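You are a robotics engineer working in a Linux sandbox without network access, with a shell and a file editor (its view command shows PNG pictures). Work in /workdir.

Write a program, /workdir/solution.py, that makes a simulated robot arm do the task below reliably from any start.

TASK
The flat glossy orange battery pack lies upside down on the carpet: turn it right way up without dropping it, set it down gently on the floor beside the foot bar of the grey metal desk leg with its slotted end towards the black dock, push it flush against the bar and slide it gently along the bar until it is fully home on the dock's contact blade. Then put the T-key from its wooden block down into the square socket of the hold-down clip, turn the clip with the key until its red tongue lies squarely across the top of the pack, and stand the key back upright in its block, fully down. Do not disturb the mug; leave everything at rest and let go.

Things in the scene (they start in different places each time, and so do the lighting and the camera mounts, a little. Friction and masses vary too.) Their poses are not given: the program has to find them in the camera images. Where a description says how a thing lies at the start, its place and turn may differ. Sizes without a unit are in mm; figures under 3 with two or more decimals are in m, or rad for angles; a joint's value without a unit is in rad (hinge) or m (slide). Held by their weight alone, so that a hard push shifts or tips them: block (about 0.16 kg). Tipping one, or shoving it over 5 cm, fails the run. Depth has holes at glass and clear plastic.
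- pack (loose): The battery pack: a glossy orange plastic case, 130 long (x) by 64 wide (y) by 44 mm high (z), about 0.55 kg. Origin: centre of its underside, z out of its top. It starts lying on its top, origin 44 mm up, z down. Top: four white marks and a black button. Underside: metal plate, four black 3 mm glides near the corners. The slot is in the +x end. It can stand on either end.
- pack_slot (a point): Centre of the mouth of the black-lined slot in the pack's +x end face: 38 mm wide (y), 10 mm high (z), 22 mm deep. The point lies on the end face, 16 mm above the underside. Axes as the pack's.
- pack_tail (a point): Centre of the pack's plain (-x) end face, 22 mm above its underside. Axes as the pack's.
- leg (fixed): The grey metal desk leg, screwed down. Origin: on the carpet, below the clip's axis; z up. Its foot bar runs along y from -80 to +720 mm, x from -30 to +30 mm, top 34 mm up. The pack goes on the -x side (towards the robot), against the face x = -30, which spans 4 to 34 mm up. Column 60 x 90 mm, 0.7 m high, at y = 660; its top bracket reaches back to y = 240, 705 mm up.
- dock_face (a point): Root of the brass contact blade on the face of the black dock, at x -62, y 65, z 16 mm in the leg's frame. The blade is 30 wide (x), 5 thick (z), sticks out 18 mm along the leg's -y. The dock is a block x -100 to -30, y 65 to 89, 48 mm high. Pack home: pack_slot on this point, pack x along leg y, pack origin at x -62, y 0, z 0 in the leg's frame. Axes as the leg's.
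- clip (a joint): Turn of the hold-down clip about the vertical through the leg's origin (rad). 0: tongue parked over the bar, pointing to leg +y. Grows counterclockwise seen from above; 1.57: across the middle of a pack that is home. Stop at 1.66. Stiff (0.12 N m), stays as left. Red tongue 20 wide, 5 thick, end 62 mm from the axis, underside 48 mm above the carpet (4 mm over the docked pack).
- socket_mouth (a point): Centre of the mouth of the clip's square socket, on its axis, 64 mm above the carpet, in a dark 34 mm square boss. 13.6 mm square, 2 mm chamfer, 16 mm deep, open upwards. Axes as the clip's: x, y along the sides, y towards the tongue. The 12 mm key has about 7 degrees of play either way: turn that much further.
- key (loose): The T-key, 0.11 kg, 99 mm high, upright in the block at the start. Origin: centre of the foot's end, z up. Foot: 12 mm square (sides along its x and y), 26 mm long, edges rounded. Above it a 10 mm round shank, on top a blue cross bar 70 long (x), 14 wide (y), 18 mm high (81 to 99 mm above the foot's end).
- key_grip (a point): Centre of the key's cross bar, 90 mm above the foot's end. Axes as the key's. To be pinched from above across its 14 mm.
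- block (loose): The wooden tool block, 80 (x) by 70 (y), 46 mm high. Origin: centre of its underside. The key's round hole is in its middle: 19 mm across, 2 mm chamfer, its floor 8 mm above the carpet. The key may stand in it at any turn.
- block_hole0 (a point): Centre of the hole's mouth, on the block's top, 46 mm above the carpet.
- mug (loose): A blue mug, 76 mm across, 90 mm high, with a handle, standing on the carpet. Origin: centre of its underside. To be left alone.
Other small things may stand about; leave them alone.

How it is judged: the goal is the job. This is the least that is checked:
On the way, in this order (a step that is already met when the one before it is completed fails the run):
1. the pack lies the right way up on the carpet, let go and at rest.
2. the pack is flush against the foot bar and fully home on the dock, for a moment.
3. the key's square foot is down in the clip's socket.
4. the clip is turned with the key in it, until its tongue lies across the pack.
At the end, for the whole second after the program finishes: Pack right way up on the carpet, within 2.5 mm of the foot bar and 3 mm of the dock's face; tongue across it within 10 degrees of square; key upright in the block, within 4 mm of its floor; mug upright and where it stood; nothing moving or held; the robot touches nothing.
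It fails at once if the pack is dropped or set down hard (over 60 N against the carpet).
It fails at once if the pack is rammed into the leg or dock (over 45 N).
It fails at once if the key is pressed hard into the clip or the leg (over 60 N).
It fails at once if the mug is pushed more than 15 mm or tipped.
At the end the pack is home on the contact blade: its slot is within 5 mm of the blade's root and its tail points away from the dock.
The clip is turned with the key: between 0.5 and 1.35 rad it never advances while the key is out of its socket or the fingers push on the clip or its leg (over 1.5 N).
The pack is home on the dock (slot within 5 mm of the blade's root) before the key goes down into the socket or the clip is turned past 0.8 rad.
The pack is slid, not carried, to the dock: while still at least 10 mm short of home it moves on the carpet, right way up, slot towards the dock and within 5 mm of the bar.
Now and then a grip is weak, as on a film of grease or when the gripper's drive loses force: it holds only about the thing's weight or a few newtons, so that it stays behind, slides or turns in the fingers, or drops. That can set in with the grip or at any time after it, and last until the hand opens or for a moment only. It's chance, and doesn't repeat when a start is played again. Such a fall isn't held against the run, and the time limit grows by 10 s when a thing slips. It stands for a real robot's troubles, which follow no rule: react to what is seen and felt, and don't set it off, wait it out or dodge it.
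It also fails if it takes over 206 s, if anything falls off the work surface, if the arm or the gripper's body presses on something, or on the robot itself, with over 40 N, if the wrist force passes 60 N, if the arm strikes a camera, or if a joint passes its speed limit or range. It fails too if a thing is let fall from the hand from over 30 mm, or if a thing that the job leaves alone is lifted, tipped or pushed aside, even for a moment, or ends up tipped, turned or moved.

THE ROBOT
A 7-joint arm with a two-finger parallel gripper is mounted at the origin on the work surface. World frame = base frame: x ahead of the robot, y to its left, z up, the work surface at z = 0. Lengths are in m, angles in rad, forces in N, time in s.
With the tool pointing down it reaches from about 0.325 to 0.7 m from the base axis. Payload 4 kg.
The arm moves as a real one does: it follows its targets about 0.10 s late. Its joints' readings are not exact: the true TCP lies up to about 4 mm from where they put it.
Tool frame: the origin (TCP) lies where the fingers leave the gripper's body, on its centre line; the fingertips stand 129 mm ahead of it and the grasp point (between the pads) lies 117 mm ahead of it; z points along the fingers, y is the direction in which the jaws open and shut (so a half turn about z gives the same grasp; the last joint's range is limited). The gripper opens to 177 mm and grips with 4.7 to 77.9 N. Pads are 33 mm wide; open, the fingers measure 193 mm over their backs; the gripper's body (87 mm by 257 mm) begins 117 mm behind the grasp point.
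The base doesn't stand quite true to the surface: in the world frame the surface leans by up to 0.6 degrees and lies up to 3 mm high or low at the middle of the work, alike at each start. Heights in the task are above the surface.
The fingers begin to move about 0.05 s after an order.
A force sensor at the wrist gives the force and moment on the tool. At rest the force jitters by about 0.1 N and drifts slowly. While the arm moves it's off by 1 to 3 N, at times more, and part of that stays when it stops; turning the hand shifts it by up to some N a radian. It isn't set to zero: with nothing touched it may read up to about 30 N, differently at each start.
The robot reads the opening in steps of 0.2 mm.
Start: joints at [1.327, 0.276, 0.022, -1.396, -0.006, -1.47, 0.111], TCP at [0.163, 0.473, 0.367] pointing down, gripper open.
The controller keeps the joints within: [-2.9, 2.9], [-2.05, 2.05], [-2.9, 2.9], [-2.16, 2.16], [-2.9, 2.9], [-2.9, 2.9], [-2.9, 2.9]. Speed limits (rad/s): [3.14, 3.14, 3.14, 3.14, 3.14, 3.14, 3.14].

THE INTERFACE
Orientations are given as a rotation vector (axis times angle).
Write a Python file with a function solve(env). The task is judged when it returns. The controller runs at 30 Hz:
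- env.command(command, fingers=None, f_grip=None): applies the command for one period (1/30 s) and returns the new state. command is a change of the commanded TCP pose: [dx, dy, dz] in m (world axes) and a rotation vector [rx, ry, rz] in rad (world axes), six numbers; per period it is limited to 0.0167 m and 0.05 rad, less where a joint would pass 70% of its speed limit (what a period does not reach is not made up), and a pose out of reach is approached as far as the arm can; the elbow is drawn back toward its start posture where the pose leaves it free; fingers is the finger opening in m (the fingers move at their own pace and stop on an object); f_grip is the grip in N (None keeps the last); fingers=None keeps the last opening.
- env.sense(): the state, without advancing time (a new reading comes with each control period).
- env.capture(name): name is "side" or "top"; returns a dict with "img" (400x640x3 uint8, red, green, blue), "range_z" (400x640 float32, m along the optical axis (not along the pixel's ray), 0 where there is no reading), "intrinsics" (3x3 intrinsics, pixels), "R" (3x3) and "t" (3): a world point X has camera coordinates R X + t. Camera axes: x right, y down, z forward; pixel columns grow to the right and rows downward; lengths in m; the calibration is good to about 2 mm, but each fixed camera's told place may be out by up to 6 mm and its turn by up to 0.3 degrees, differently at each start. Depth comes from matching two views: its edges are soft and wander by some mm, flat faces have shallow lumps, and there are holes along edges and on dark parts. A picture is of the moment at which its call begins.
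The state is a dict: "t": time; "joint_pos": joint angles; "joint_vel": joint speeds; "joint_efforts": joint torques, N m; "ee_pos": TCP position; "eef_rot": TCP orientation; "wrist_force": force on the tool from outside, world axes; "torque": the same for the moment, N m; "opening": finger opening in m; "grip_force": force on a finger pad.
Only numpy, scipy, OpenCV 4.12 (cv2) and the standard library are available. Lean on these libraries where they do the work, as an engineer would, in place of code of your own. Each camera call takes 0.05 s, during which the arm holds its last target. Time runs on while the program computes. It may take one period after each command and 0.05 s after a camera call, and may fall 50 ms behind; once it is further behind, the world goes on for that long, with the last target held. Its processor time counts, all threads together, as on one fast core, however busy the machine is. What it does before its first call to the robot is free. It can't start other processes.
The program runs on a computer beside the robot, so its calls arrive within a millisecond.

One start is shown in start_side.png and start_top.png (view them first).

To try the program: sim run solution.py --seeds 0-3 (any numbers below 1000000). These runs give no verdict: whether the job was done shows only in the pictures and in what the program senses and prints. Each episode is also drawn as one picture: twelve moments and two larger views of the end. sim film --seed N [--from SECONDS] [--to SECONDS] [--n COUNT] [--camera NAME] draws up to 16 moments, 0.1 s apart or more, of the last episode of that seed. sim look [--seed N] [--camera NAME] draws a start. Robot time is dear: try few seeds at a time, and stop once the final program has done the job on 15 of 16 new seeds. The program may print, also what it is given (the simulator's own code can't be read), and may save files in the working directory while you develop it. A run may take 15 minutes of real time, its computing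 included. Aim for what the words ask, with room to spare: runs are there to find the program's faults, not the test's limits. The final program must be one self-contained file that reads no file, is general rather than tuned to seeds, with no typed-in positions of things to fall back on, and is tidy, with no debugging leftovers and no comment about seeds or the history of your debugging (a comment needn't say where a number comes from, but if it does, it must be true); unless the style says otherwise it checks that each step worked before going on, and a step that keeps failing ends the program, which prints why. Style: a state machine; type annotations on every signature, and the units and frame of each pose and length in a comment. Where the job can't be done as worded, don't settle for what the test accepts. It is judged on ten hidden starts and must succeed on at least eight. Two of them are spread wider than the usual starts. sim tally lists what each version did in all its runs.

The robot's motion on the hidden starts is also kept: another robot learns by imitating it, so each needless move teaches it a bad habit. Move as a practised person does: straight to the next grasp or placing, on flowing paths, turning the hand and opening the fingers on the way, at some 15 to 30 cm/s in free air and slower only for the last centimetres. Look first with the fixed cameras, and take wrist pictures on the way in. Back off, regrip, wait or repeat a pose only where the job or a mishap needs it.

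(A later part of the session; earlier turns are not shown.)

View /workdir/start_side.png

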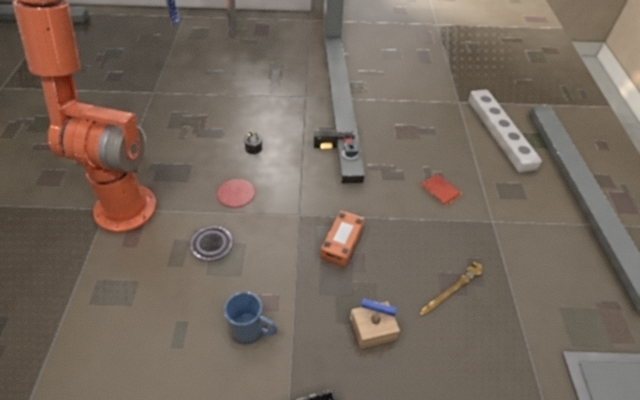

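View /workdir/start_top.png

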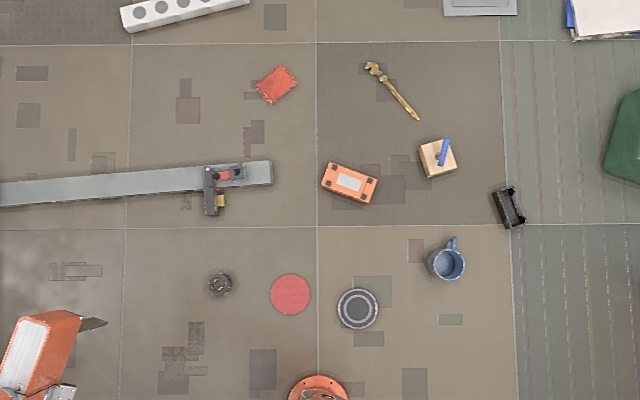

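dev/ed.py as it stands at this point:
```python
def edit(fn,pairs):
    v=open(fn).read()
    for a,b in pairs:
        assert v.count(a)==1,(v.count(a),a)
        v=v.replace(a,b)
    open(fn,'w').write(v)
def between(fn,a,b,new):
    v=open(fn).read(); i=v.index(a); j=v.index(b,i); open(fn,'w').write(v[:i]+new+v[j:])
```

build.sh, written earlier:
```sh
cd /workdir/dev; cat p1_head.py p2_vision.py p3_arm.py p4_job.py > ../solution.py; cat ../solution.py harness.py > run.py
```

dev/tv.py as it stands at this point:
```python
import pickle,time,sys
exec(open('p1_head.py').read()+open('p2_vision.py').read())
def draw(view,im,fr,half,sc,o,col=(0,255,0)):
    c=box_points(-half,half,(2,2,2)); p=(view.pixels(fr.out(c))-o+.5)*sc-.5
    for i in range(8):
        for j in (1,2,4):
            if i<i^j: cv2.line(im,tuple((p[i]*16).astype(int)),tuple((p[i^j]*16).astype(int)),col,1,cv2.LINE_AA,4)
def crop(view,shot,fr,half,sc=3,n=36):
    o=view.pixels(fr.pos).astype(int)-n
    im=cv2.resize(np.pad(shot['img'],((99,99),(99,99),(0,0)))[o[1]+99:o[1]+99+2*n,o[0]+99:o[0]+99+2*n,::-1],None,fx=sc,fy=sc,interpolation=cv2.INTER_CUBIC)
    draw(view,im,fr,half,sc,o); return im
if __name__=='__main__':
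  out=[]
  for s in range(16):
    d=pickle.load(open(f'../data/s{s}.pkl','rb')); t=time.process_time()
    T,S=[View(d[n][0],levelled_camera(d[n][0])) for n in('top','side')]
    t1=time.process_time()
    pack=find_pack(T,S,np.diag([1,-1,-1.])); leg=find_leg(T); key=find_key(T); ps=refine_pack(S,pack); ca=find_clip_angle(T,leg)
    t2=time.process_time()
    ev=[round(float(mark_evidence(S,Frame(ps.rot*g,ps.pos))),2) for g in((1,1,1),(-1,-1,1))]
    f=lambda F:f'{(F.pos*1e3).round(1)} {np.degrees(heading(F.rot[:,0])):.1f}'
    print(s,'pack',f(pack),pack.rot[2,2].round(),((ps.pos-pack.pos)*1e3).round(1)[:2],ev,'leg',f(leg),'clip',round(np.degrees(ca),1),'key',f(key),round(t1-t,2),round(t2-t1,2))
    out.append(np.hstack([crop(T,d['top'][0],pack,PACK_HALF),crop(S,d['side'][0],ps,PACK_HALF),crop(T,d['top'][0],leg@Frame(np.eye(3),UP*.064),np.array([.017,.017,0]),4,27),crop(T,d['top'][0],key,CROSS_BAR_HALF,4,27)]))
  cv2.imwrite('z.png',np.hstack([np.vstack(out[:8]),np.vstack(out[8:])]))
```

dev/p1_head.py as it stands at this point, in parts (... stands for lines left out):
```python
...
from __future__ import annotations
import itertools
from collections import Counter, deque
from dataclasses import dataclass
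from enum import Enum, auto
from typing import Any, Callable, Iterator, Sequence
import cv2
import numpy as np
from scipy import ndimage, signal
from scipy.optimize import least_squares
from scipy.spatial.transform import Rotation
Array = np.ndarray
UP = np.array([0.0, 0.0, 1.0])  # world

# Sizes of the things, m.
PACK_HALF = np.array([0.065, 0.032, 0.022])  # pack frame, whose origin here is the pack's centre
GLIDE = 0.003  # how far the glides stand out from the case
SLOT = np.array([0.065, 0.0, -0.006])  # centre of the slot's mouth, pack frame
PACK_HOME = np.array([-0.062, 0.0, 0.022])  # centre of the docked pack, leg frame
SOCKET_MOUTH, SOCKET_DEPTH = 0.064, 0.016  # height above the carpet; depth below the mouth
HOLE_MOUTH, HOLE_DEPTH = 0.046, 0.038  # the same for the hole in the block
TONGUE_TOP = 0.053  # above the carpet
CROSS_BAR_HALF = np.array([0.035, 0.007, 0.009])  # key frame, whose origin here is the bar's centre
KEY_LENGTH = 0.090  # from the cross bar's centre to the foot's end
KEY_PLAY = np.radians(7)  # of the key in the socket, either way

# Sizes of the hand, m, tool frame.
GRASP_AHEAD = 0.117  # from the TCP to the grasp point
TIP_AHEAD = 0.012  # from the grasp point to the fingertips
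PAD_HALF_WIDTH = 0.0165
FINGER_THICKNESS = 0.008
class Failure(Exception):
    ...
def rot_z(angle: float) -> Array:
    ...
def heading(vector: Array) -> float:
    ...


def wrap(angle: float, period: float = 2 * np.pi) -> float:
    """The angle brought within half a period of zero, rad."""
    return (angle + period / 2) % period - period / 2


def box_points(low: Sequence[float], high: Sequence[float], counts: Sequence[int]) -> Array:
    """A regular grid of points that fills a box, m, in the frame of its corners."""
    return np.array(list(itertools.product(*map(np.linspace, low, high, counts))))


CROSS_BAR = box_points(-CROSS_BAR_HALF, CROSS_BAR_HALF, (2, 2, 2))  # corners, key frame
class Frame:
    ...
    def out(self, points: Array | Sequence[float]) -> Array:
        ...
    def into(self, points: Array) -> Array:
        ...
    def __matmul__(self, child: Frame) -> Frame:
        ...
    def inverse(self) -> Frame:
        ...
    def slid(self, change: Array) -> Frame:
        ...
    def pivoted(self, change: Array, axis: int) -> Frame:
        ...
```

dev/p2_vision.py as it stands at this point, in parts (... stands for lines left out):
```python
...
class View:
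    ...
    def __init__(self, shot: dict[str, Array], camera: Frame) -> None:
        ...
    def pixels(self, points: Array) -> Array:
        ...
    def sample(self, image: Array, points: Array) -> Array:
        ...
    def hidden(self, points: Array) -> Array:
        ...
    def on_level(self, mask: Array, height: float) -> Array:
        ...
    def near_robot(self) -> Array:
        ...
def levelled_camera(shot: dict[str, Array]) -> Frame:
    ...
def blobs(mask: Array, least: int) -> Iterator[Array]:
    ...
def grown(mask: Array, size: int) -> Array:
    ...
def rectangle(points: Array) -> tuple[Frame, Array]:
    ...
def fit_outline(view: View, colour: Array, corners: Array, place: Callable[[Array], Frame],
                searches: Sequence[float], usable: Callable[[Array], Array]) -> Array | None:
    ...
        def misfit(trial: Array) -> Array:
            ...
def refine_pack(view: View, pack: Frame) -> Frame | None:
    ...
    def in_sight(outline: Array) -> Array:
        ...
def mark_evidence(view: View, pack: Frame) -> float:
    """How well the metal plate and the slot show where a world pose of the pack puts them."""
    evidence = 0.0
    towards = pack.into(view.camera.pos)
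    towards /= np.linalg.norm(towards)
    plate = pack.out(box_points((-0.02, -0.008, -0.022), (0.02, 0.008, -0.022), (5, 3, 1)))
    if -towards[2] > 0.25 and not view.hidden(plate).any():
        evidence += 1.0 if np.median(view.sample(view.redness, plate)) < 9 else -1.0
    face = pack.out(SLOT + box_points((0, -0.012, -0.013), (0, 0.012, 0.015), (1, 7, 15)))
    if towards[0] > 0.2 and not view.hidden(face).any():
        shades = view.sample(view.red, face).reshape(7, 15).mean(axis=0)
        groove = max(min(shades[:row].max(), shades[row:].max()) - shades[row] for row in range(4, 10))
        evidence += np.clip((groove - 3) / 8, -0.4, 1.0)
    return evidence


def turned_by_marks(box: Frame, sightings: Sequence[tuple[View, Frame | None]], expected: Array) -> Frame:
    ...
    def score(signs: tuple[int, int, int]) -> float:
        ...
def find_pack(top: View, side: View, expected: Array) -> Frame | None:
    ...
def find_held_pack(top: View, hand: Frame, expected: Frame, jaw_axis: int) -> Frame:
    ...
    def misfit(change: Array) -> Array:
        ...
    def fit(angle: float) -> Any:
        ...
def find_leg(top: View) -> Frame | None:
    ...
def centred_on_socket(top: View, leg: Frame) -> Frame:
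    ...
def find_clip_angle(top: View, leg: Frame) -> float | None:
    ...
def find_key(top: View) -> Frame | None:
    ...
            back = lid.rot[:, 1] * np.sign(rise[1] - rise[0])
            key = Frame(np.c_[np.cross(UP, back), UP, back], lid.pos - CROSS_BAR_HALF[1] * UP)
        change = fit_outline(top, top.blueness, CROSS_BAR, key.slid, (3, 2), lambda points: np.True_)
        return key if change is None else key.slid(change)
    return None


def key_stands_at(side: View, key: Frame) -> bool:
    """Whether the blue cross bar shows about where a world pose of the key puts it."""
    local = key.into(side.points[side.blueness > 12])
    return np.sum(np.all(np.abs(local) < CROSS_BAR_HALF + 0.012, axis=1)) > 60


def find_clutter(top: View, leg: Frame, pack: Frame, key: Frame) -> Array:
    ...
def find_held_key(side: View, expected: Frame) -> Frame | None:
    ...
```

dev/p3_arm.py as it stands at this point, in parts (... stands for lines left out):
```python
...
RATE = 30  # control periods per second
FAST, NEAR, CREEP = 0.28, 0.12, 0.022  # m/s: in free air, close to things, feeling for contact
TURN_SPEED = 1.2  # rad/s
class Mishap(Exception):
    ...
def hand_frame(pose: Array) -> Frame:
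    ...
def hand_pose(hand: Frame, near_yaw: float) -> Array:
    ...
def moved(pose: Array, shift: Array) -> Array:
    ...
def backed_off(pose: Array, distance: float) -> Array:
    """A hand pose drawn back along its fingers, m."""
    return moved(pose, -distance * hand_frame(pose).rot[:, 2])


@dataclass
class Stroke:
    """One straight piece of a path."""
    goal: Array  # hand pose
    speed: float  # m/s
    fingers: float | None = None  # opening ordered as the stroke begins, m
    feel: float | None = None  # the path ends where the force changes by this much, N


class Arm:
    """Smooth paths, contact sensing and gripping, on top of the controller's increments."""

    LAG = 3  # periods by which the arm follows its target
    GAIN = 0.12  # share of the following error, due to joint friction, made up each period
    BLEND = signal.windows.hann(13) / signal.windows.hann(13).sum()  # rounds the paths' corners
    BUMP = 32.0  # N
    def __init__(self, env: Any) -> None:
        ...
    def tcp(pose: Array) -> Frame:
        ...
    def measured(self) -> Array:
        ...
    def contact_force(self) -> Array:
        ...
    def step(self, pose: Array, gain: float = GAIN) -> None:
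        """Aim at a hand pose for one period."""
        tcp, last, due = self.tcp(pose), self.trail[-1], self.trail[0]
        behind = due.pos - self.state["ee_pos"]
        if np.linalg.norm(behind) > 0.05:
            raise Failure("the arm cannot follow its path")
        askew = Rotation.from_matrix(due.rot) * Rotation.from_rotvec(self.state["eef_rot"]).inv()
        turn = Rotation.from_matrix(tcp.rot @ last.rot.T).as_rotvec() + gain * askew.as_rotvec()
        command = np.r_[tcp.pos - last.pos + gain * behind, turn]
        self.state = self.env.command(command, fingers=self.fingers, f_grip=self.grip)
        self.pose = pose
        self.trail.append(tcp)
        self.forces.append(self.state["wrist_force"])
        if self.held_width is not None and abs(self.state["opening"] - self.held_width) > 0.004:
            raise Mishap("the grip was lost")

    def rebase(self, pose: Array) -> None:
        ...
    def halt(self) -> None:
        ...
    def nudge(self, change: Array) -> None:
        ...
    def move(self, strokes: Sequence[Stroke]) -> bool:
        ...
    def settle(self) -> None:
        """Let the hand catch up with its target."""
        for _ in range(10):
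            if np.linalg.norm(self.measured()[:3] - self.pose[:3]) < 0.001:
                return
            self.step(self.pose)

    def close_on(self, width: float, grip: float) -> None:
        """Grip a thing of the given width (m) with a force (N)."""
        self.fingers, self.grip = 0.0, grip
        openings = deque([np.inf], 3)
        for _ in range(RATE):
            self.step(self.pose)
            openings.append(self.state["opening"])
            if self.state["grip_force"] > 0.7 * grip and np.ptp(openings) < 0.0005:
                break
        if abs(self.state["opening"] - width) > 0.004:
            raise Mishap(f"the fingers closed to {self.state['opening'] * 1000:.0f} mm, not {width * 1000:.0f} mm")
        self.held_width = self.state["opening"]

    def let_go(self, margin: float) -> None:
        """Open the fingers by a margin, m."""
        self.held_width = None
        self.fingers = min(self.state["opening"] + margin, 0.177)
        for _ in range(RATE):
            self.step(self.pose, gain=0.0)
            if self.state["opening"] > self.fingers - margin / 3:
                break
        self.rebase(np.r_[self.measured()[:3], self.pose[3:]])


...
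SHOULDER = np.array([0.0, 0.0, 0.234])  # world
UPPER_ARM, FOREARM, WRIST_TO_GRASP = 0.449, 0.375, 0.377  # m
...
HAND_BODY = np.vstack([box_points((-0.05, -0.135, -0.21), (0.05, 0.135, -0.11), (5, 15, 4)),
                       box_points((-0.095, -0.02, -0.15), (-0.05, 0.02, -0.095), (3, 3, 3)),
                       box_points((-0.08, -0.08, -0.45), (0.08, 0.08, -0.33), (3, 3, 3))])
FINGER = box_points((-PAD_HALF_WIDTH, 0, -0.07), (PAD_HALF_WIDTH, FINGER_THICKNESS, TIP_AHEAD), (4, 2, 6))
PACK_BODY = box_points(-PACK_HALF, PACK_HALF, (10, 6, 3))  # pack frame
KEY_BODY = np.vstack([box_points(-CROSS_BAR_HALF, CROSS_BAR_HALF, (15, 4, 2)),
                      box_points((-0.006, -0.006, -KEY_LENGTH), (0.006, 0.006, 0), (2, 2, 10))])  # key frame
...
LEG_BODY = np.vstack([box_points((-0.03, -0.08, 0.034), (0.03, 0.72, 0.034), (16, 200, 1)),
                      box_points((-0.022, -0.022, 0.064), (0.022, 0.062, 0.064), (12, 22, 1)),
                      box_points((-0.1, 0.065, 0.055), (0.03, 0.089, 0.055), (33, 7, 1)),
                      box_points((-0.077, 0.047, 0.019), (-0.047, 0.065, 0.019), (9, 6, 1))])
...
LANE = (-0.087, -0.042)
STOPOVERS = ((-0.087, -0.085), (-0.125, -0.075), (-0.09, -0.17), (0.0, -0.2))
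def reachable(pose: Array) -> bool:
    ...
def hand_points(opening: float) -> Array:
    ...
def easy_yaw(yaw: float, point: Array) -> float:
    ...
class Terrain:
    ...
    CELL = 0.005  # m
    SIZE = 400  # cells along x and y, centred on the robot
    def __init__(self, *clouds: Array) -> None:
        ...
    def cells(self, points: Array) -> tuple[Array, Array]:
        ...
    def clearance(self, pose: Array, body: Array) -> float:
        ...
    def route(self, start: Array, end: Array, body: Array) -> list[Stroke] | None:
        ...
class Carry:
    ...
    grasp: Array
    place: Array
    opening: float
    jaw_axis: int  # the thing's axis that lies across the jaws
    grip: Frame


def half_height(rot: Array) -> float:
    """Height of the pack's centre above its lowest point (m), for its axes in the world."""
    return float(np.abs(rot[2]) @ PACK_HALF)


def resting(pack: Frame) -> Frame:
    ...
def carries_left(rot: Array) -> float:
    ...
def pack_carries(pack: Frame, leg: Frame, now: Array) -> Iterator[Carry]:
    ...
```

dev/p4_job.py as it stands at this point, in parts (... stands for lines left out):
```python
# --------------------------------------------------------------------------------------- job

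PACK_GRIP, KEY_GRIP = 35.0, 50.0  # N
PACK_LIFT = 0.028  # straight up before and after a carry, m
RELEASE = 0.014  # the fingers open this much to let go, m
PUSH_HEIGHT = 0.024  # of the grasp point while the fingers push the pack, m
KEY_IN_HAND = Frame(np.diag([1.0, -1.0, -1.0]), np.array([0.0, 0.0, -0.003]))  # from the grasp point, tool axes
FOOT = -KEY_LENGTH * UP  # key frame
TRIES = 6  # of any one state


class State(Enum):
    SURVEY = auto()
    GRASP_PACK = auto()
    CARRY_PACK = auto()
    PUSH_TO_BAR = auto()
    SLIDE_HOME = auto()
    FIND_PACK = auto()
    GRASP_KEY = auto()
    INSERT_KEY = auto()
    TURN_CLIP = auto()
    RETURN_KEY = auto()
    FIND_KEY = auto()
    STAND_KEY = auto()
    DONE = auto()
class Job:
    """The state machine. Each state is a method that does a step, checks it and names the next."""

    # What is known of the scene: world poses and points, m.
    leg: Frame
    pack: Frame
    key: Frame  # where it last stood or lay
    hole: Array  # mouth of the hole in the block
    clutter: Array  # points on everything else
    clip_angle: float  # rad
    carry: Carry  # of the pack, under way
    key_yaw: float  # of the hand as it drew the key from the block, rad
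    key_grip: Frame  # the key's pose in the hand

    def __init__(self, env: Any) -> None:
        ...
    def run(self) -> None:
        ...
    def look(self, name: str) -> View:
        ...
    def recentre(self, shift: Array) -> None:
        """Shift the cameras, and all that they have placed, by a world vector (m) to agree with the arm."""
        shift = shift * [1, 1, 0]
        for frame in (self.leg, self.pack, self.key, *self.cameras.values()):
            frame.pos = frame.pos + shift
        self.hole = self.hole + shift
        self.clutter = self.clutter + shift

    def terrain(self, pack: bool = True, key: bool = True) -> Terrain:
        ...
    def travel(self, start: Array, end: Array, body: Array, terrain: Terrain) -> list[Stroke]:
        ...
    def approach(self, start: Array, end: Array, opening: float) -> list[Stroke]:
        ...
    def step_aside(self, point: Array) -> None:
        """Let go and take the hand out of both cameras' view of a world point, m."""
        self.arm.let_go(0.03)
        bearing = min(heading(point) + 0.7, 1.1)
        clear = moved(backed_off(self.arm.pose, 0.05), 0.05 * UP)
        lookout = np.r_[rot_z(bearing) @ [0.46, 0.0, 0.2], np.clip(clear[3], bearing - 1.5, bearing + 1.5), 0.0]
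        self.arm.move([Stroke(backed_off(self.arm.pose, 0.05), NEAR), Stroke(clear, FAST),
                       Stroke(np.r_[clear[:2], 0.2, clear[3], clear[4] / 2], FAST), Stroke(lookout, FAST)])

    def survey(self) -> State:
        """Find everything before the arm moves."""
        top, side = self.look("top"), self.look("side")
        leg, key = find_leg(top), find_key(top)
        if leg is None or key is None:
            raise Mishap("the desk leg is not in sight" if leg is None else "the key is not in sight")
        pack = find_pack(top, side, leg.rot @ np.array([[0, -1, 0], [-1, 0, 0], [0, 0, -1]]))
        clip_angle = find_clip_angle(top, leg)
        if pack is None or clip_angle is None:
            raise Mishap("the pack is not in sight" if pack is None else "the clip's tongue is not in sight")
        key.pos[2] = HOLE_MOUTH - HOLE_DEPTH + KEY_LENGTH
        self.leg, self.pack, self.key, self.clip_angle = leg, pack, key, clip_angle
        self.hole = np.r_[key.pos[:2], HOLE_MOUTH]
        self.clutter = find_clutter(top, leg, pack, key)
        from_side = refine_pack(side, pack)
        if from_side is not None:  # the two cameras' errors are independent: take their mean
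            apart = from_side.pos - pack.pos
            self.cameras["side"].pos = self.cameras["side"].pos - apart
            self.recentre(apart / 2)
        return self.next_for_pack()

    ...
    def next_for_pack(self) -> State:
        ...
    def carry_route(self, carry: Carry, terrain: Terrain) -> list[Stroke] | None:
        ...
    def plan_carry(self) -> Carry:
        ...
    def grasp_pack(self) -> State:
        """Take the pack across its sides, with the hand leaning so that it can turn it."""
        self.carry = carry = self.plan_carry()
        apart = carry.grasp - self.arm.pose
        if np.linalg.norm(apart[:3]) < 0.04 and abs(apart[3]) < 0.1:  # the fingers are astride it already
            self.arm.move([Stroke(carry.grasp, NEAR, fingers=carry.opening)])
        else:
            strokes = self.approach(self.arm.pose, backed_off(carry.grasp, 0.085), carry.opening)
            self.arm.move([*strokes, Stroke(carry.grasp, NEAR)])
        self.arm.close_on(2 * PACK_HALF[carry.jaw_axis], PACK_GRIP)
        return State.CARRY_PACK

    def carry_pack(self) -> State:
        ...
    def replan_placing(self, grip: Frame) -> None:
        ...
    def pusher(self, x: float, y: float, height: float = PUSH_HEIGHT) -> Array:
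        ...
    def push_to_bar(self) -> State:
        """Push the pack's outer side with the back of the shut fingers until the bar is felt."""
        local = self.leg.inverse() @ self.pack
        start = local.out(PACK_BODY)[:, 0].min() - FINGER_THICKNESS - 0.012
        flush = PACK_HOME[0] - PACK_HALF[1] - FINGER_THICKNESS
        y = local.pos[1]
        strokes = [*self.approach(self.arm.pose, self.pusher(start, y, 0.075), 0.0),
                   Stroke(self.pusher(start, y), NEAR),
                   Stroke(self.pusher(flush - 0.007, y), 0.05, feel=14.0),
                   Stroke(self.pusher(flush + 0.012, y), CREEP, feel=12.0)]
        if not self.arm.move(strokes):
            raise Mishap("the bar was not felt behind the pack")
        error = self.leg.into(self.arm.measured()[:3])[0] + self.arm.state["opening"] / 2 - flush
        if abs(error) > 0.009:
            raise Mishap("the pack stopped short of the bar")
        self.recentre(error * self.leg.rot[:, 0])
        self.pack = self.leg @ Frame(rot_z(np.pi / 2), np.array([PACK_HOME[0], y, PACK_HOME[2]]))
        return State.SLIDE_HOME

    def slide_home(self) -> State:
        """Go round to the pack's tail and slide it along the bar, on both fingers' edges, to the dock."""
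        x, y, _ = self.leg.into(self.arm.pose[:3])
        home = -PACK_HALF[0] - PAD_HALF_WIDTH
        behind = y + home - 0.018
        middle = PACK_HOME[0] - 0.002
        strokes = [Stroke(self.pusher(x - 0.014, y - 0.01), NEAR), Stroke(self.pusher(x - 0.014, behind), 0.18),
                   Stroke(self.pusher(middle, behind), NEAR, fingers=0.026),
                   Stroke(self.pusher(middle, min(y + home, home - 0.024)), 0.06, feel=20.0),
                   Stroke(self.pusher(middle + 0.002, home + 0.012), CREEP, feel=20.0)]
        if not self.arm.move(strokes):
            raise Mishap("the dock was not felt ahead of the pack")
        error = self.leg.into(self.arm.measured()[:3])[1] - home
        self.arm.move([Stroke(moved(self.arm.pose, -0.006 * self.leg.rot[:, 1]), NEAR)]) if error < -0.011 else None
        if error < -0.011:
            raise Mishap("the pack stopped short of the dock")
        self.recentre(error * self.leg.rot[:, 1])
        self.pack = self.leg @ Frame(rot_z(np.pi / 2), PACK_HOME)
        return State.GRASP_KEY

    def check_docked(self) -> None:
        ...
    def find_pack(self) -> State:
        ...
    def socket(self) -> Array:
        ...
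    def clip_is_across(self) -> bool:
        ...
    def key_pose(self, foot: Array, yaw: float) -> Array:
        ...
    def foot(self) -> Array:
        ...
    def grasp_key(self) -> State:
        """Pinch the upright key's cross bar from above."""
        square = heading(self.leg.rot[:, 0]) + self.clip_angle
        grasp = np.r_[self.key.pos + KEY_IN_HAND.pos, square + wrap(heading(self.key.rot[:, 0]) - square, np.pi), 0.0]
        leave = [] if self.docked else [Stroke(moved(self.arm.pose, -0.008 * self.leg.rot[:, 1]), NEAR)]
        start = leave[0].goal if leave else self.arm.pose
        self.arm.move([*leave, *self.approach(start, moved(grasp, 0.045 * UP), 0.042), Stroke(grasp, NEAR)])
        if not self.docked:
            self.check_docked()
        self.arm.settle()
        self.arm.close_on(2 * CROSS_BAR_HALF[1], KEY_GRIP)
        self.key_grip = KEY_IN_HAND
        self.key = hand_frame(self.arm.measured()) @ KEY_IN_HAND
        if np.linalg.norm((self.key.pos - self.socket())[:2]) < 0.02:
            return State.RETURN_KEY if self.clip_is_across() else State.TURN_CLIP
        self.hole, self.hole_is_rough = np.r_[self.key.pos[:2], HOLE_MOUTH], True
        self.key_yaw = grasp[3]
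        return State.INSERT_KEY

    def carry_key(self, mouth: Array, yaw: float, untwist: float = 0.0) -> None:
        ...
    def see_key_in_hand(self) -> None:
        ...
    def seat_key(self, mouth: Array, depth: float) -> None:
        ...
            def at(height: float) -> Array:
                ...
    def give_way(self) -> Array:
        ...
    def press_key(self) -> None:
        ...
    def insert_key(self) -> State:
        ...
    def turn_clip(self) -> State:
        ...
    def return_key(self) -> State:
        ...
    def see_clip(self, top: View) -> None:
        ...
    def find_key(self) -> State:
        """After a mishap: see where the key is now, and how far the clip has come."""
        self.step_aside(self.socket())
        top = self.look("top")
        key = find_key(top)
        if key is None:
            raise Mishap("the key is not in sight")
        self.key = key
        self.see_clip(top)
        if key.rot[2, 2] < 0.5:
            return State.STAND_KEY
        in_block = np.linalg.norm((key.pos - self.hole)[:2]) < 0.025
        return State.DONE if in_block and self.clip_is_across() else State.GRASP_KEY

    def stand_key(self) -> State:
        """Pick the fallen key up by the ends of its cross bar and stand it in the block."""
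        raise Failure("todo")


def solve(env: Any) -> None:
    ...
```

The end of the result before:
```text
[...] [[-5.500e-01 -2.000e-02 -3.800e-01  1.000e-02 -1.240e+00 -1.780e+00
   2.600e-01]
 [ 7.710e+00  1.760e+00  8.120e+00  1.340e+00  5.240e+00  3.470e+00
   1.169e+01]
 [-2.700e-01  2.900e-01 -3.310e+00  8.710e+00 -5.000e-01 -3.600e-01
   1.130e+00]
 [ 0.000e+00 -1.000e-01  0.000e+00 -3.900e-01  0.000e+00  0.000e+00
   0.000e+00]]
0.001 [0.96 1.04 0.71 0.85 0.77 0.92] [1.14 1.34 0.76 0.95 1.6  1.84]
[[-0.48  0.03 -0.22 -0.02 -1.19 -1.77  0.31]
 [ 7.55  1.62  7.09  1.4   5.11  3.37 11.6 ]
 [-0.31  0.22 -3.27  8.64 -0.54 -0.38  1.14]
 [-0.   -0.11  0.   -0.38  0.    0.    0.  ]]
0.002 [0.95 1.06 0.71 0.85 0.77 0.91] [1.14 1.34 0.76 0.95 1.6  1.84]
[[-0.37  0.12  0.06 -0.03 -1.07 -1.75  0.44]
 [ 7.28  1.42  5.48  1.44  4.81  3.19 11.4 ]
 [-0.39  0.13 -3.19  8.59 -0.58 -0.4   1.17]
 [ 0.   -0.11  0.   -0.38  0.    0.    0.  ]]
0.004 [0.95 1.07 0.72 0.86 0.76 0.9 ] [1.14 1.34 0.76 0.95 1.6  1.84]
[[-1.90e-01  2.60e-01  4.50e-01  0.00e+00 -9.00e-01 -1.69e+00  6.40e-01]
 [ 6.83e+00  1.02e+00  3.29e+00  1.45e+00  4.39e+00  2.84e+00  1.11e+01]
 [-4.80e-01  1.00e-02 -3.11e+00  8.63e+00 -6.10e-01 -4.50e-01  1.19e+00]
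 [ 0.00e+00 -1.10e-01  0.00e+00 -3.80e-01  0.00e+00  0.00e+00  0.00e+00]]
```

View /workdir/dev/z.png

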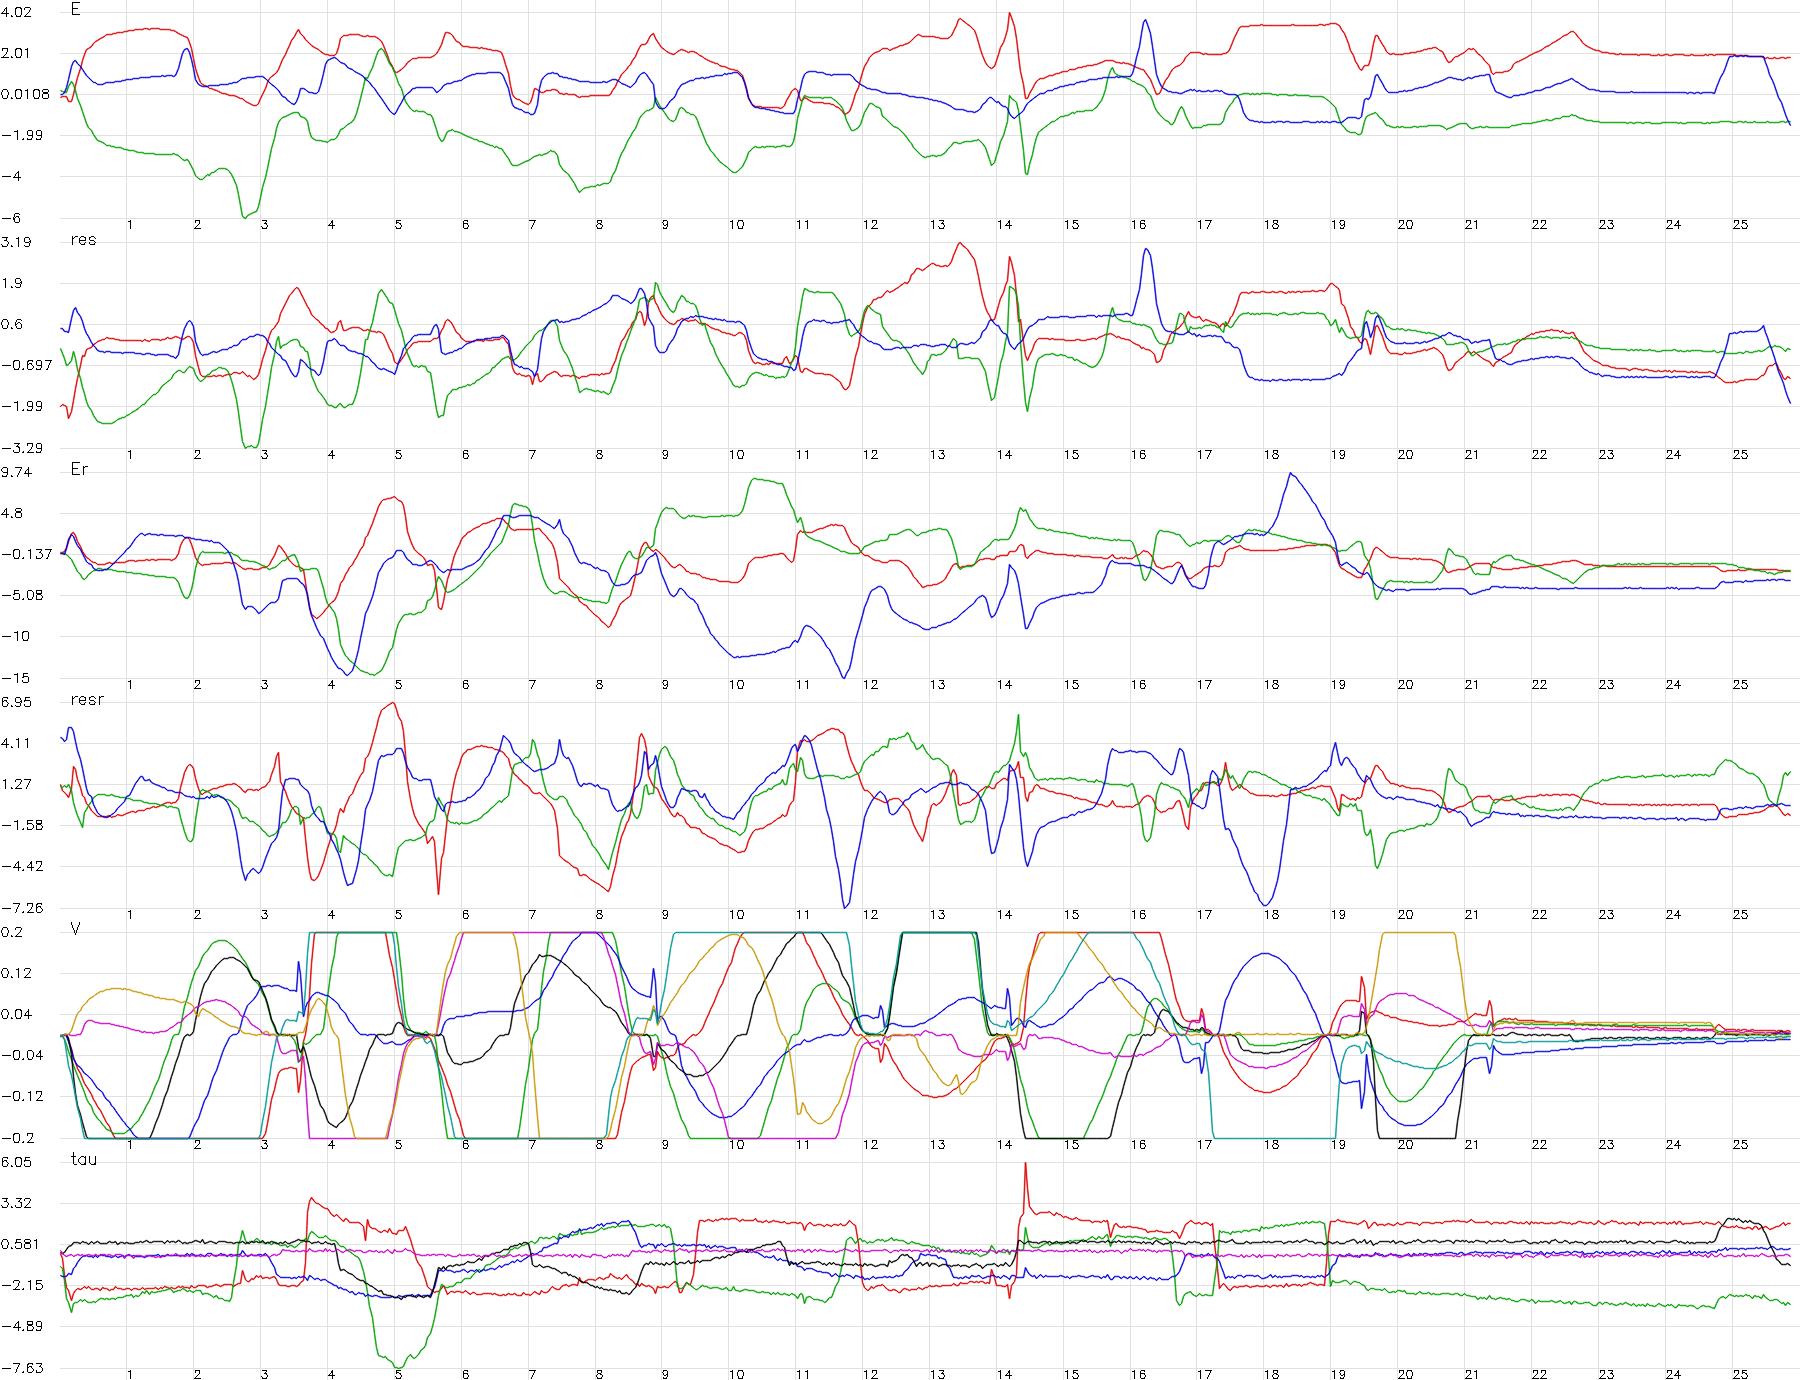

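```bash
cd /workdir/dev; cat > a5.py <<'E'
from tv import *
log,shots=pickle.load(open('../data/r437603.pkl','rb'))
ims=[]
for tag,n,c,s,cam in shots:
    if cam is None: continue
    V=View(c,Frame(*cam))
    if n=='top' and tag=='find_pack':
        leg=find_leg(V); pk=refine_pack(V,leg@Frame(rot_z(np.pi/2),PACK_HOME)); print(leg.pos,leg.into(pk.pos)-PACK_HOME,np.degrees(heading(leg.rot.T@pk.rot[:,0])))
        L=leg if 'L' not in dir() else L
    o=V.pixels(np.array([.52,.15,.04])).astype(int)-50
    ims.append(cv2.resize(c['img'][o[1]:o[1]+100,o[0]:o[0]+100,::-1],None,fx=4.5,fy=4.5,interpolation=cv2.INTER_CUBIC))
cv2.imwrite('z.png',np.vstack([np.hstack(ims[:4]),np.hstack(ims[4:8])]))
F0=log[0]['wrist_force']
for l in log[::2]:
    if 15.4<l['t']<16.2 or 17.3<l['t']<20: print(round(l['t'],2),(L.into(l['ref'][:3])*1e3).round(1),(L.into(l['meas'][:3])*1e3).round(1),(l['meas'][3:]-l['ref'][3:]).round(3),((l['wrist_force']-F0)@L.rot).round(1))
E
python3 a5.py
```

View /workdir/dev/z.png

```text
[0.58710906 0.19589177 0.        ] [-0.00195927 -0.00397473  0.        ] 90.39943795492265
[0.58678328 0.1961276  0.        ] [-0.00173486 -0.0049365   0.        ] 90.61996924021663
15.42 [-111.4  -35.    24. ] [-115.8  -34.2   24. ] [-0.    -0.001] [-1.8 -0.6 -0.5]
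15.48 [-108.7  -35.    24. ] [-112.6  -34.    24.1] [-0.    -0.002] [-1.9 -0.1 -0.6]
15.55 [-106.6  -35.    24. ] [-109.8  -34.    24.1] [-0.    -0.002] [-1.6 -0.7 -1.3]
15.62 [-104.9  -35.    24. ] [-107.6  -34.    24.2] [-0.    -0.002] [-0.9 -0.1 -0.6]
15.68 [-103.4  -35.    24. ] [-105.8  -34.1   24.1] [-0.    -0.002] [-1.3 -0.  -1. ]
15.75 [-102.  -35.   24.] [-104.3  -34.2   24.2] [-0.    -0.002] [-1.3 -0.1 -0.8]
15.82 [-100.5  -35.    24. ] [-102.8  -34.4   24.2] [ 0.001 -0.001] [-4.8  0.9  1.9]
15.88 [-99. -35.  24.] [-102.5  -34.5   24.1] [ 0.001 -0.   ] [-8.8  1.3  5.5]
15.95 [-97.6 -35.   24. ] [-102.5  -34.5   24. ] [0.001 0.001] [-13.    2.    9.7]
16.02 [-102.6  -34.5   24. ] [-102.6  -34.5   24. ] [0.001 0.001] [-6.7 -1.5  6.1]
16.08 [-103.2  -34.9   24. ] [-102.6  -34.3   23.7] [0.001 0.002] [-4.2 -1.   3.9]
16.15 [-105.4  -36.5   24. ] [-102.6  -34.1   23.3] [0.001 0.001] [-2.   1.4  1.3]
17.35 [ -65.  -126.7   24. ] [ -66.9 -130.2   23.8] [ 0.    -0.002] [-0.2 -0.1 -0.5]
17.42 [ -64.9 -122.8   24. ] [ -65.4 -127.9   23.5] [-0.    -0.001] [-0.6 -0.6 -0.8]
17.48 [ -64.8 -119.3   24. ] [ -65.1 -124.7   23.4] [0. 0.] [-0.   0.2 -0.7]
17.55 [ -64.8 -116.4   24. ] [ -65.2 -120.9   23.4] [0.001 0.001] [-0.5  0.5 -0.8]
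17.62 [ -64.7 -114.3   24. ] [ -65.3 -117.3   23.5] [0.002 0.001] [-0.2  0.6 -0.2]
17.68 [ -64.7 -112.7   24. ] [ -65.6 -113.8   23.6] [0.004 0.001] [-1.9  1.6  0. ]
17.75 [ -64.6 -111.3   24. ] [ -65.8 -111.4   23.7] [0.003 0.001] [-0.4 -0.7 -0.3]
17.82 [ -64.5 -109.8   24. ] [ -65.9 -111.4   23.7] [0.    0.002] [-0.6 -0.5 -0.2]
17.88 [ -64.4 -108.4   24. ] [ -65.9 -111.3   23.8] [-0.002  0.002] [-1.5 -0.9  0.2]
17.95 [ -64.4 -106.9   24. ] [ -65.6 -111.3   23.7] [-0.002  0.002] [-2.  -2.5  0.8]
18.02 [ -64.3 -105.4   24. ] [ -65.4 -110.7   23.7] [-0.     0.003] [-2.4 -2.5 -0.1]
18.08 [ -64.2 -104.    24. ] [ -65.1 -108.4   23.8] [0.005 0.002] [-1.5 -1.4 -0.6]
18.15 [ -64.2 -102.5   24. ] [ -65.1 -105.7   23.8] [0.005 0.002] [-2.8 -2.2 -0.3]
18.22 [ -64.1 -101.    24. ] [ -64.6 -103.2   23.8] [0.003 0.   ] [-2.6 -2.7 -0.3]
18.28 [-64.  -99.6  24. ] [ -64.  -101.    23.9] [ 0.002 -0.001] [-2.  -2.1 -0.4]
18.35 [-63.9 -98.1  24. ] [-63.6 -99.   24. ] [ 0.    -0.001] [-1.8 -2.  -0.1]
18.42 [-63.9 -96.6  24. ] [-63.2 -97.3  24.1] [-0.001 -0.002] [-2.4 -1.8 -0. ]
18.48 [-63.8 -95.2  24. ] [-62.8 -95.9  24.2] [-0.001 -0.002] [-2.2 -2.5 -0.3]
18.55 [-63.7 -93.7  24. ] [-62.4 -94.7  24.2] [-0.002 -0.002] [-2.5 -2.2  0.5]
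18.62 [-63.7 -92.2  24. ] [-62.1 -93.3  24.2] [-0.002 -0.002] [-1.8 -1.6 -0.3]
18.68 [-63.6 -90.8  24. ] [-62.1 -92.   24.2] [-0.001 -0.002] [-0.9 -1.3 -1.3]
18.75 [-63.5 -89.3  24. ] [-62.1 -90.6  24.3] [-0.001 -0.002] [-0.2 -1.4 -0.8]
18.82 [-63.4 -87.8  24. ] [-62.5 -89.4  24.3] [-0.003 -0.001] [-0.5 -0.7 -0.3]
18.88 [-63.4 -86.4  24. ] [-62.9 -88.4  24.3] [-0.007 -0.   ] [-0.1 -1.5  0.4]
18.95 [-63.3 -84.9  24. ] [-63.2 -87.3  24.3] [-0.007  0.   ] [ 0.  -1.7  0.7]
19.02 [-63.2 -83.4  24. ] [-63.2 -86.1  24.3] [-0.004  0.001] [-0.  -2.6  1.4]
19.08 [-63.2 -82.   24. ] [-63.3 -84.8  24.3] [-0.001  0.001] [-0.4 -2.6  1.9]
19.15 [-63.1 -80.5  24. ] [-63.4 -83.3  24.2] [0.001 0.001] [-0.3 -2.9  2.5]
19.22 [-63.  -79.1  24. ] [-63.5 -81.7  24. ] [0.002 0.001] [-0.6 -2.3  2.8]
19.28 [-62.9 -77.6  24. ] [-63.7 -80.   23.9] [0.003 0.001] [-0.8 -2.5  2.2]
19.35 [-62.9 -76.1  24. ] [-63.7 -78.4  23.7] [0.003 0.   ] [-0.6 -2.7  1.9]
19.42 [-62.8 -74.7  24. ] [-63.7 -76.9  23.7] [0.003 0.   ] [-0.7 -2.6  2.3]
19.48 [-62.7 -73.2  24. ] [-63.5 -75.3  23.7] [0.004 0.   ] [-1.3 -2.5  1.9]
19.55 [-62.7 -71.7  24. ] [-63.4 -74.7  23.7] [0.005 0.002] [-2.2 -4.5  3.1]
19.62 [-62.6 -70.4  24. ] [-63.4 -74.7  23.7] [0.005 0.004] [-3.  -4.2  2.9]
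19.68 [-62.5 -69.5  24. ] [-63.  -74.8  23.7] [0.006 0.005] [-4.  -4.6  2.5]
19.75 [-62.5 -69.   24. ] [-62.9 -74.9  23.7] [0.003 0.006] [-4.  -7.5  3.2]
19.82 [-62.5 -68.9  24. ] [-62.9 -74.8  23.7] [0.002 0.007] [-4.  -9.7  3.8]
19.88 [-62.5 -68.9  24. ] [-63.  -74.8  23.7] [0.    0.008] [ -2.6 -10.    2.1]
19.95 [-62.5 -68.9  24. ] [-62.4 -74.4  23.8] [-0.003  0.007] [ 1.3 -9.5 -0.4]
```

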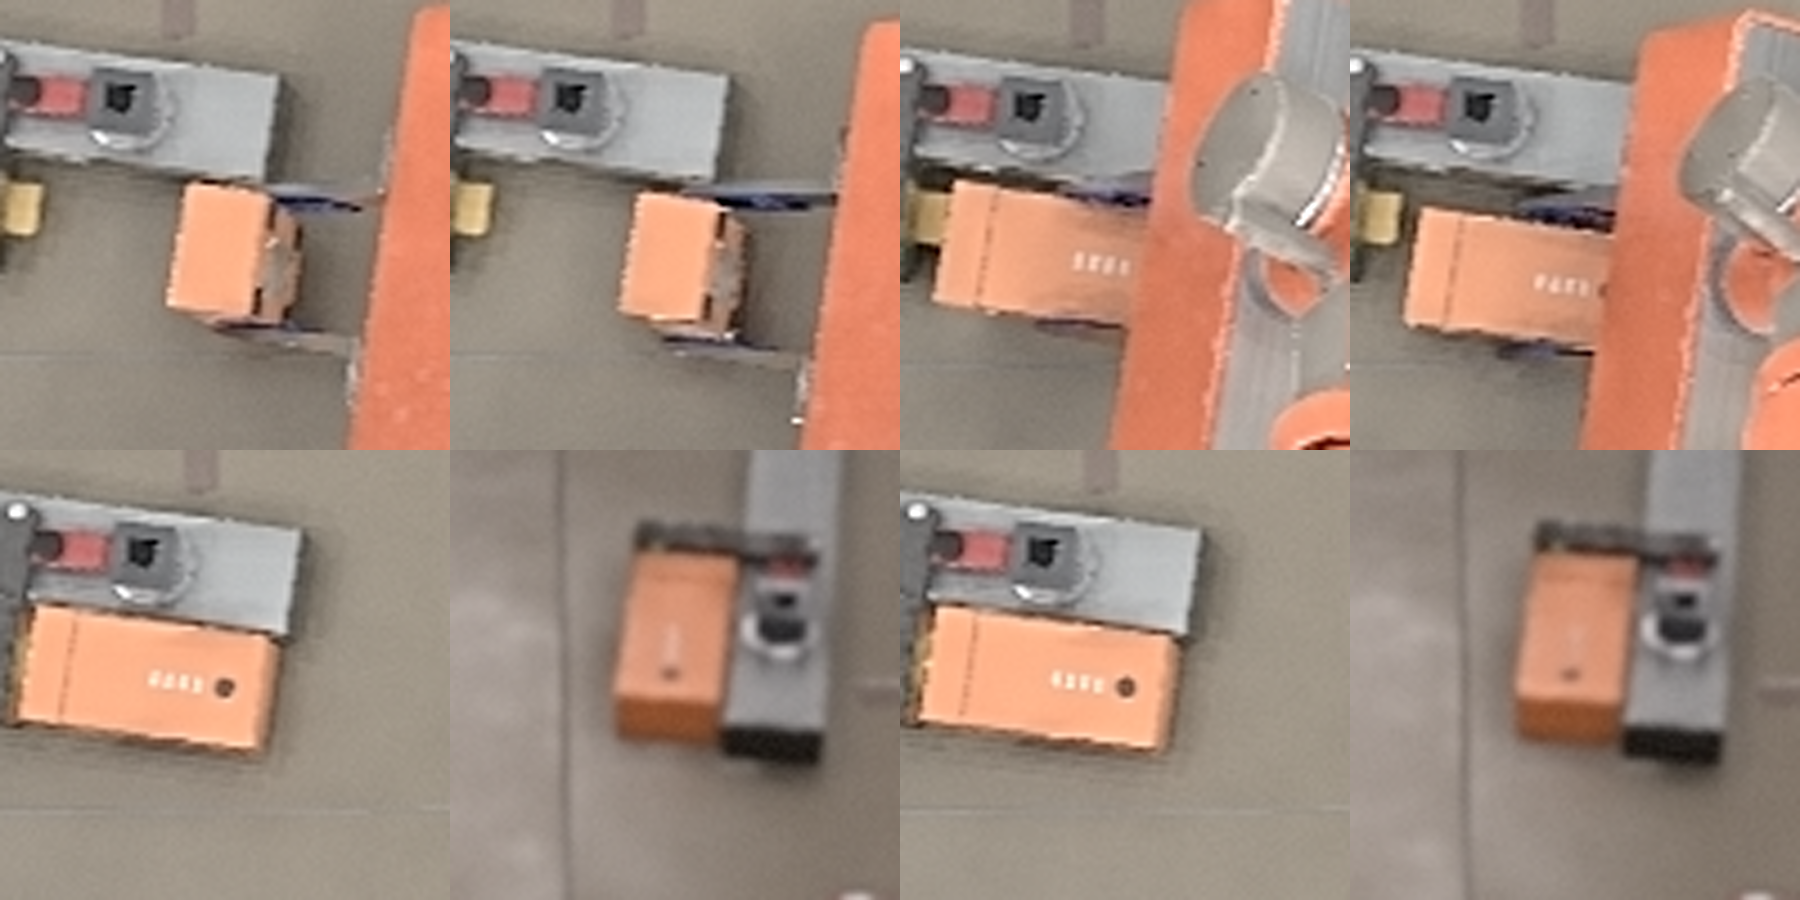

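```bash
cd /workdir/dev; python3 - <<'E'
from ed import *
edit('p1_head.py',[("PACK_HOME =","BUTTON = np.array([-0.040, 0.0, 0.022])  # the black button, pack frame\nPACK_HOME ="),
("def box_points",'''def capped(vector: Array, most: float) -> Array:
    """The vector, shortened to a length if it is longer."""
    return vector * most / max(most, np.linalg.norm(vector))


def box_points''')])
edit('p2_vision.py',[("the metal plate and the slot show","the metal plate, the button and the slot show"),
("    face = pack.out(SLOT",'''    button = pack.out(BUTTON + box_points((-0.004, -0.003, 0), (0.004, 0.003, 0), (5, 3, 1)))
    if towards[2] > 0.25 and not view.hidden(button).any():
        beside = view.sample(view.red, button + 0.016 * pack.rot[:, 1]).mean()
        evidence += 0.7 if view.sample(view.red, button).min() < 0.75 * beside else -0.7
    face = pack.out(SLOT'''),
("def key_stands_at",'''def find_block(top: View, near: Array) -> Array | None:
    """The middle of the block's top (world, m), looked for within 6 cm of a world point."""
    close = np.linalg.norm(top.points[..., :2] - near[:2], axis=2) < 0.115
    wood = close & (np.abs(top.height - HOLE_MOUTH) < 0.009) & (top.blueness < -8) & (top.redness < 14)
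    for blob in blobs(cv2.morphologyEx(wood.astype(np.uint8), cv2.MORPH_CLOSE, np.ones((9, 9))), 400):
        lid, sides = rectangle(top.on_level(blob, HOLE_MOUTH))
        if np.abs(sides - [0.08, 0.07]).max() < 0.012:
            return lid.pos
    return None


def key_stands_at''')])
edit('p3_arm.py',[("GAIN = 0.12 ","GAIN = 0.08 "),("signal.windows.hann(13) / signal.windows.hann(13).sum()","signal.windows.hann(17) / signal.windows.hann(17).sum()"),
("+ gain * askew.as_rotvec()","+ gain * capped(askew.as_rotvec(), 0.008)"),("+ gain * behind, turn]","+ gain * capped(behind, 0.003), turn]"),
("""            self.step(self.pose)
            openings""","""            self.step(self.pose, gain=0.0)
            openings"""),
("""        self.held_width = self.state["opening"]
""","""        self.held_width = self.state["opening"]
        self.rebase(np.r_[self.measured()[:3], self.pose[3:]])
"""),
("    def close_on(",'''    def unload(self) -> None:
        """Give way to whatever the hand presses on."""
        for _ in range(RATE):
            force = self.state["wrist_force"] - self.unloaded
            if np.linalg.norm(force) < 11.0:
                return
            self.nudge(np.r_[capped(force, 10.0) * 0.00007, 0.0, 0.0])

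    def close_on('''),
("def half_height",'''def key_carries(key: Frame, foot: Array) -> Iterator[Carry]:
    """Ways to take a lying key (world pose) by its bar's ends and turn it upright over a world point, m."""
    for lean, sign in itertools.product(np.radians((40, 30, 55, 20, 65)), (1, -1)):
        yaw = easy_yaw(heading(sign * key.rot[:, 2]), key.pos)
        grasp = np.r_[key.pos, yaw, sign * lean]
        corner = hand_frame(grasp).out([sign * PAD_HALF_WIDTH, 0.0, TIP_AHEAD])  # the fingers' lowest
        grasp = moved(grasp, key.pos - 0.005 * UP - corner)
        grip = hand_frame(grasp).inverse() @ key
        for turn in sorted(np.radians(np.arange(-180, 180, 20)), key=abs):
            place = np.r_[np.zeros(3), easy_yaw(yaw + turn, foot), sign * (lean - np.pi / 2)]
            yield Carry(grasp, moved(place, foot - (hand_frame(place) @ grip).out(FOOT)), 0.094, 0, grip)


def half_height'''),
])
edit('p1_head.py',[("KEY_PLAY =","FOOT = -KEY_LENGTH * UP  # the foot's end, key frame\nKEY_PLAY =")])
edit('p4_job.py',[("FOOT = -KEY_LENGTH * UP  # key frame\n",""),
("""        self.arm.close_on(2 * PACK_HALF[carry.jaw_axis], PACK_GRIP)
""","""        self.arm.settle()
        self.arm.close_on(2 * PACK_HALF[carry.jaw_axis], PACK_GRIP)
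        carry.grip.pos = hand_frame(self.arm.measured()).into(self.pack.pos) * [1, 0, 1]
"""),
("""        self.arm.let_go(0.03)
""","""        self.arm.held_width = None
        self.arm.unload()
        if self.arm.fingers == 0.0 and self.arm.state["opening"] > 0.004:  # something is still held
            if not self.arm.move([Stroke(self.arm.pose, NEAR), Stroke(np.r_[self.arm.pose[:2], 0.005, self.arm.pose[3:]], 0.03, feel=4.0)]):
                print("nothing was felt under the hand")
            self.arm.let_go(RELEASE)
"""),
("""                   Stroke(self.pusher(flush - 0.007, y), 0.05, feel=14.0),
                   Stroke(self.pusher(flush + 0.012, y), CREEP, feel=12.0)]""","""                   Stroke(self.pusher(flush - 0.005, y), 0.06, feel=14.0),
                   Stroke(self.pusher(flush + 0.025, y), PUSH, feel=13.0)]"""),
("""                   Stroke(self.pusher(middle, min(y + home, home - 0.024)), 0.06, feel=20.0),
                   Stroke(self.pusher(middle + 0.002, home + 0.012), CREEP, feel=20.0)]""","""                   Stroke(self.pusher(middle, min(y + home, home - 0.02) + 0.005), 0.06, feel=22.0),
                   Stroke(self.pusher(middle + 0.003, home + 0.04), PUSH, feel=22.0)]"""),
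("""        self.arm.move([Stroke(moved(self.arm.pose, -0.006 * self.leg.rot[:, 1]), NEAR)]) if error < -0.011 else None
""",""),
("-0.008 * self.leg.rot[:, 1]), NEAR)]","-0.016 * self.leg.rot[:, 1]), 0.08)]"),
("PUSH_HEIGHT =","PUSH = 0.035  # speed at which the pack meets the bar and the dock, m/s\nPUSH_HEIGHT ="),
("        self.clutter = find_clutter","        self.block = find_block(top, self.hole)\n        self.clutter = find_clutter"),
("    clutter: Array  #","    block: Array | None  # middle of the block's top as the top camera shows it\n    clutter: Array  #"),
("        self.hole = self.hole + shift\n","        self.hole = self.hole + shift\n        self.block = None if self.block is None else self.block + shift\n"),
("""        self.see_clip(top)
""","""        self.see_clip(top)
        block = find_block(top, self.hole)
        if block is not None and self.block is not None and np.linalg.norm(block - self.block) > 0.005:
            self.hole, self.block = self.hole + block - self.block, block
"""),
('''        raise Failure("todo")
''','''        terrain, key_body = self.terrain(key=False), hand_points(2 * CROSS_BAR_HALF[0])
        for carry in key_carries(self.key, self.hole + 0.03 * UP):
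            lifted = moved(carry.grasp, 0.04 * UP)
            if (terrain.clearance(carry.grasp, hand_points(carry.opening)) > -0.002
                    and reachable(carry.grasp) and reachable(moved(carry.place, -0.07 * UP))
                    and terrain.clearance(moved(carry.place, -0.07 * UP), key_body) > 0.005):
                route = terrain.route(lifted, carry.place, np.vstack([key_body, carry.grip.out(KEY_BODY)]))
                if route:
                    break
        else:
            raise Failure("the key lies where the hand cannot take hold of it")
        strokes = self.approach(self.arm.pose, moved(carry.grasp, 0.05 * UP), carry.opening)
        self.arm.move([*strokes, Stroke(moved(carry.grasp, 0.012 * UP), NEAR),
                       Stroke(moved(carry.grasp, -0.007 * UP), CREEP, feel=3.0)])
        self.arm.move([Stroke(moved(self.arm.pose, 0.001 * UP), CREEP)])
        self.arm.close_on(2 * CROSS_BAR_HALF[0], KEY_GRIP)
        self.key_grip = carry.grip
        self.arm.move([Stroke(lifted, NEAR), *route])
        self.seat_key(self.hole, HOLE_DEPTH)
        self.key = hand_frame(self.arm.measured()) @ self.key_grip
        self.arm.let_go(RELEASE)
        return State.FIND_KEY
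'''),
])
E
sh build.sh; cd ..; sim run dev/run.py --seeds 0
```

```text
seed 0: ran (72.65 s, 0.3 s of it while the program computed)
  peaks (forces smoothed over 0.04 s; joint_speed as a share of its limit): {'wrist_N': 23.67, 'joint_speed': 0.64}
  printed:
    RETURN_KEY: the clip is not across yet
    RETURN_KEY: the clip is not across yet
    RETURN_KEY: the clip is not across yet
    RETURN_KEY: the clip is not across yet
    RETURN_KEY: the clip is not across yet
    RETURN_KEY: the clip is not across yet
    Given up: INSERT_KEY keeps failing
    id 437603 | survey@0.0 clip=3.0 rc[-3.3,0.3] | grasp_pack@0.2 plan[88,45,82,-45][-87.0,-93.0] | carry_pack@4.5 held[0.9,5.6,-1.4],1.1d rc[-3.8,-3.1] | grasp_pack@7.7 plan[81,55,82,-35][-87.0,-42.0] | carry_pack@10.3 held[0.5,2.9,2.7],1.2d rc[-0.1,-3.2] | push_to_bar@14.2 rc[1.7,-0.2] | slide_home@16.7 rc[0.4,2.5] | grasp_key@19.9 pack[-0.5,1.8],0.2d | insert_key@23.3 pack[-3.3,-0.3],0.9d key[0.8,-0.0,-0.4],0.3d seat[0.7,-0.2,-14.9] F[1.8,-0.3,10.3] | turn_clip@27.7 | return_key@29.6 clip=82.0 | insert_key@32.4 pack[-2.9,-0.5],0.5d key[0.4,-0.0,-0.5],-2.2d press(z64.3 F[-0.5,0.9,5.7] d[-0.0,0.1,-0.1]) press(z63.8 F[-0.9,0.1,2.1] d[1.1,-1.3,-15.4]) seat[1.2,-0.5,-15.5] F[-0.4,-1.0,11.0] | turn_clip@37.8 | return_key@38.5 clip=82.5 | insert_key@41.3 pack[-3.2,-0.4],0.4d key[-0.7,0.0,-0.0],0.6d seat[0.6,-0.0,-15.4] F[0.2,-0.9,9.7] | turn_clip@45.3 | return_key@46.0 clip=82.2 | insert_key@48.8 pack[-3.1,-0.1],1.1d key[0.7,0.0,0.2],1.8d seat[0.9,-0.8,-13.5] F[4.4,-1.3,0.2] | turn_clip@52.7 | return_key@53.4 clip=82.5 | insert_key@56.2 pack[-2.9,-0.2],0.8d key[-0.2,0.0,0.2],1.1d seat[0.8,-0.6,-15.0] F[2.1,-1.1,6.8] | turn_clip@60.2 | return_key@60.9 clip=82.2 | insert_key@63.7 pack[-3.3,0.6],1.1d key[-0.4,-0.0,-1.0],1.1d seat[0.7,-0.0,-16.0] F[0.9,-1.2,8.7] | turn_clip@67.7 | return_key@68.4 clip=82.5
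seed 0 drawn, picture: /workdir/pics/film_22_0.png
1 run
```

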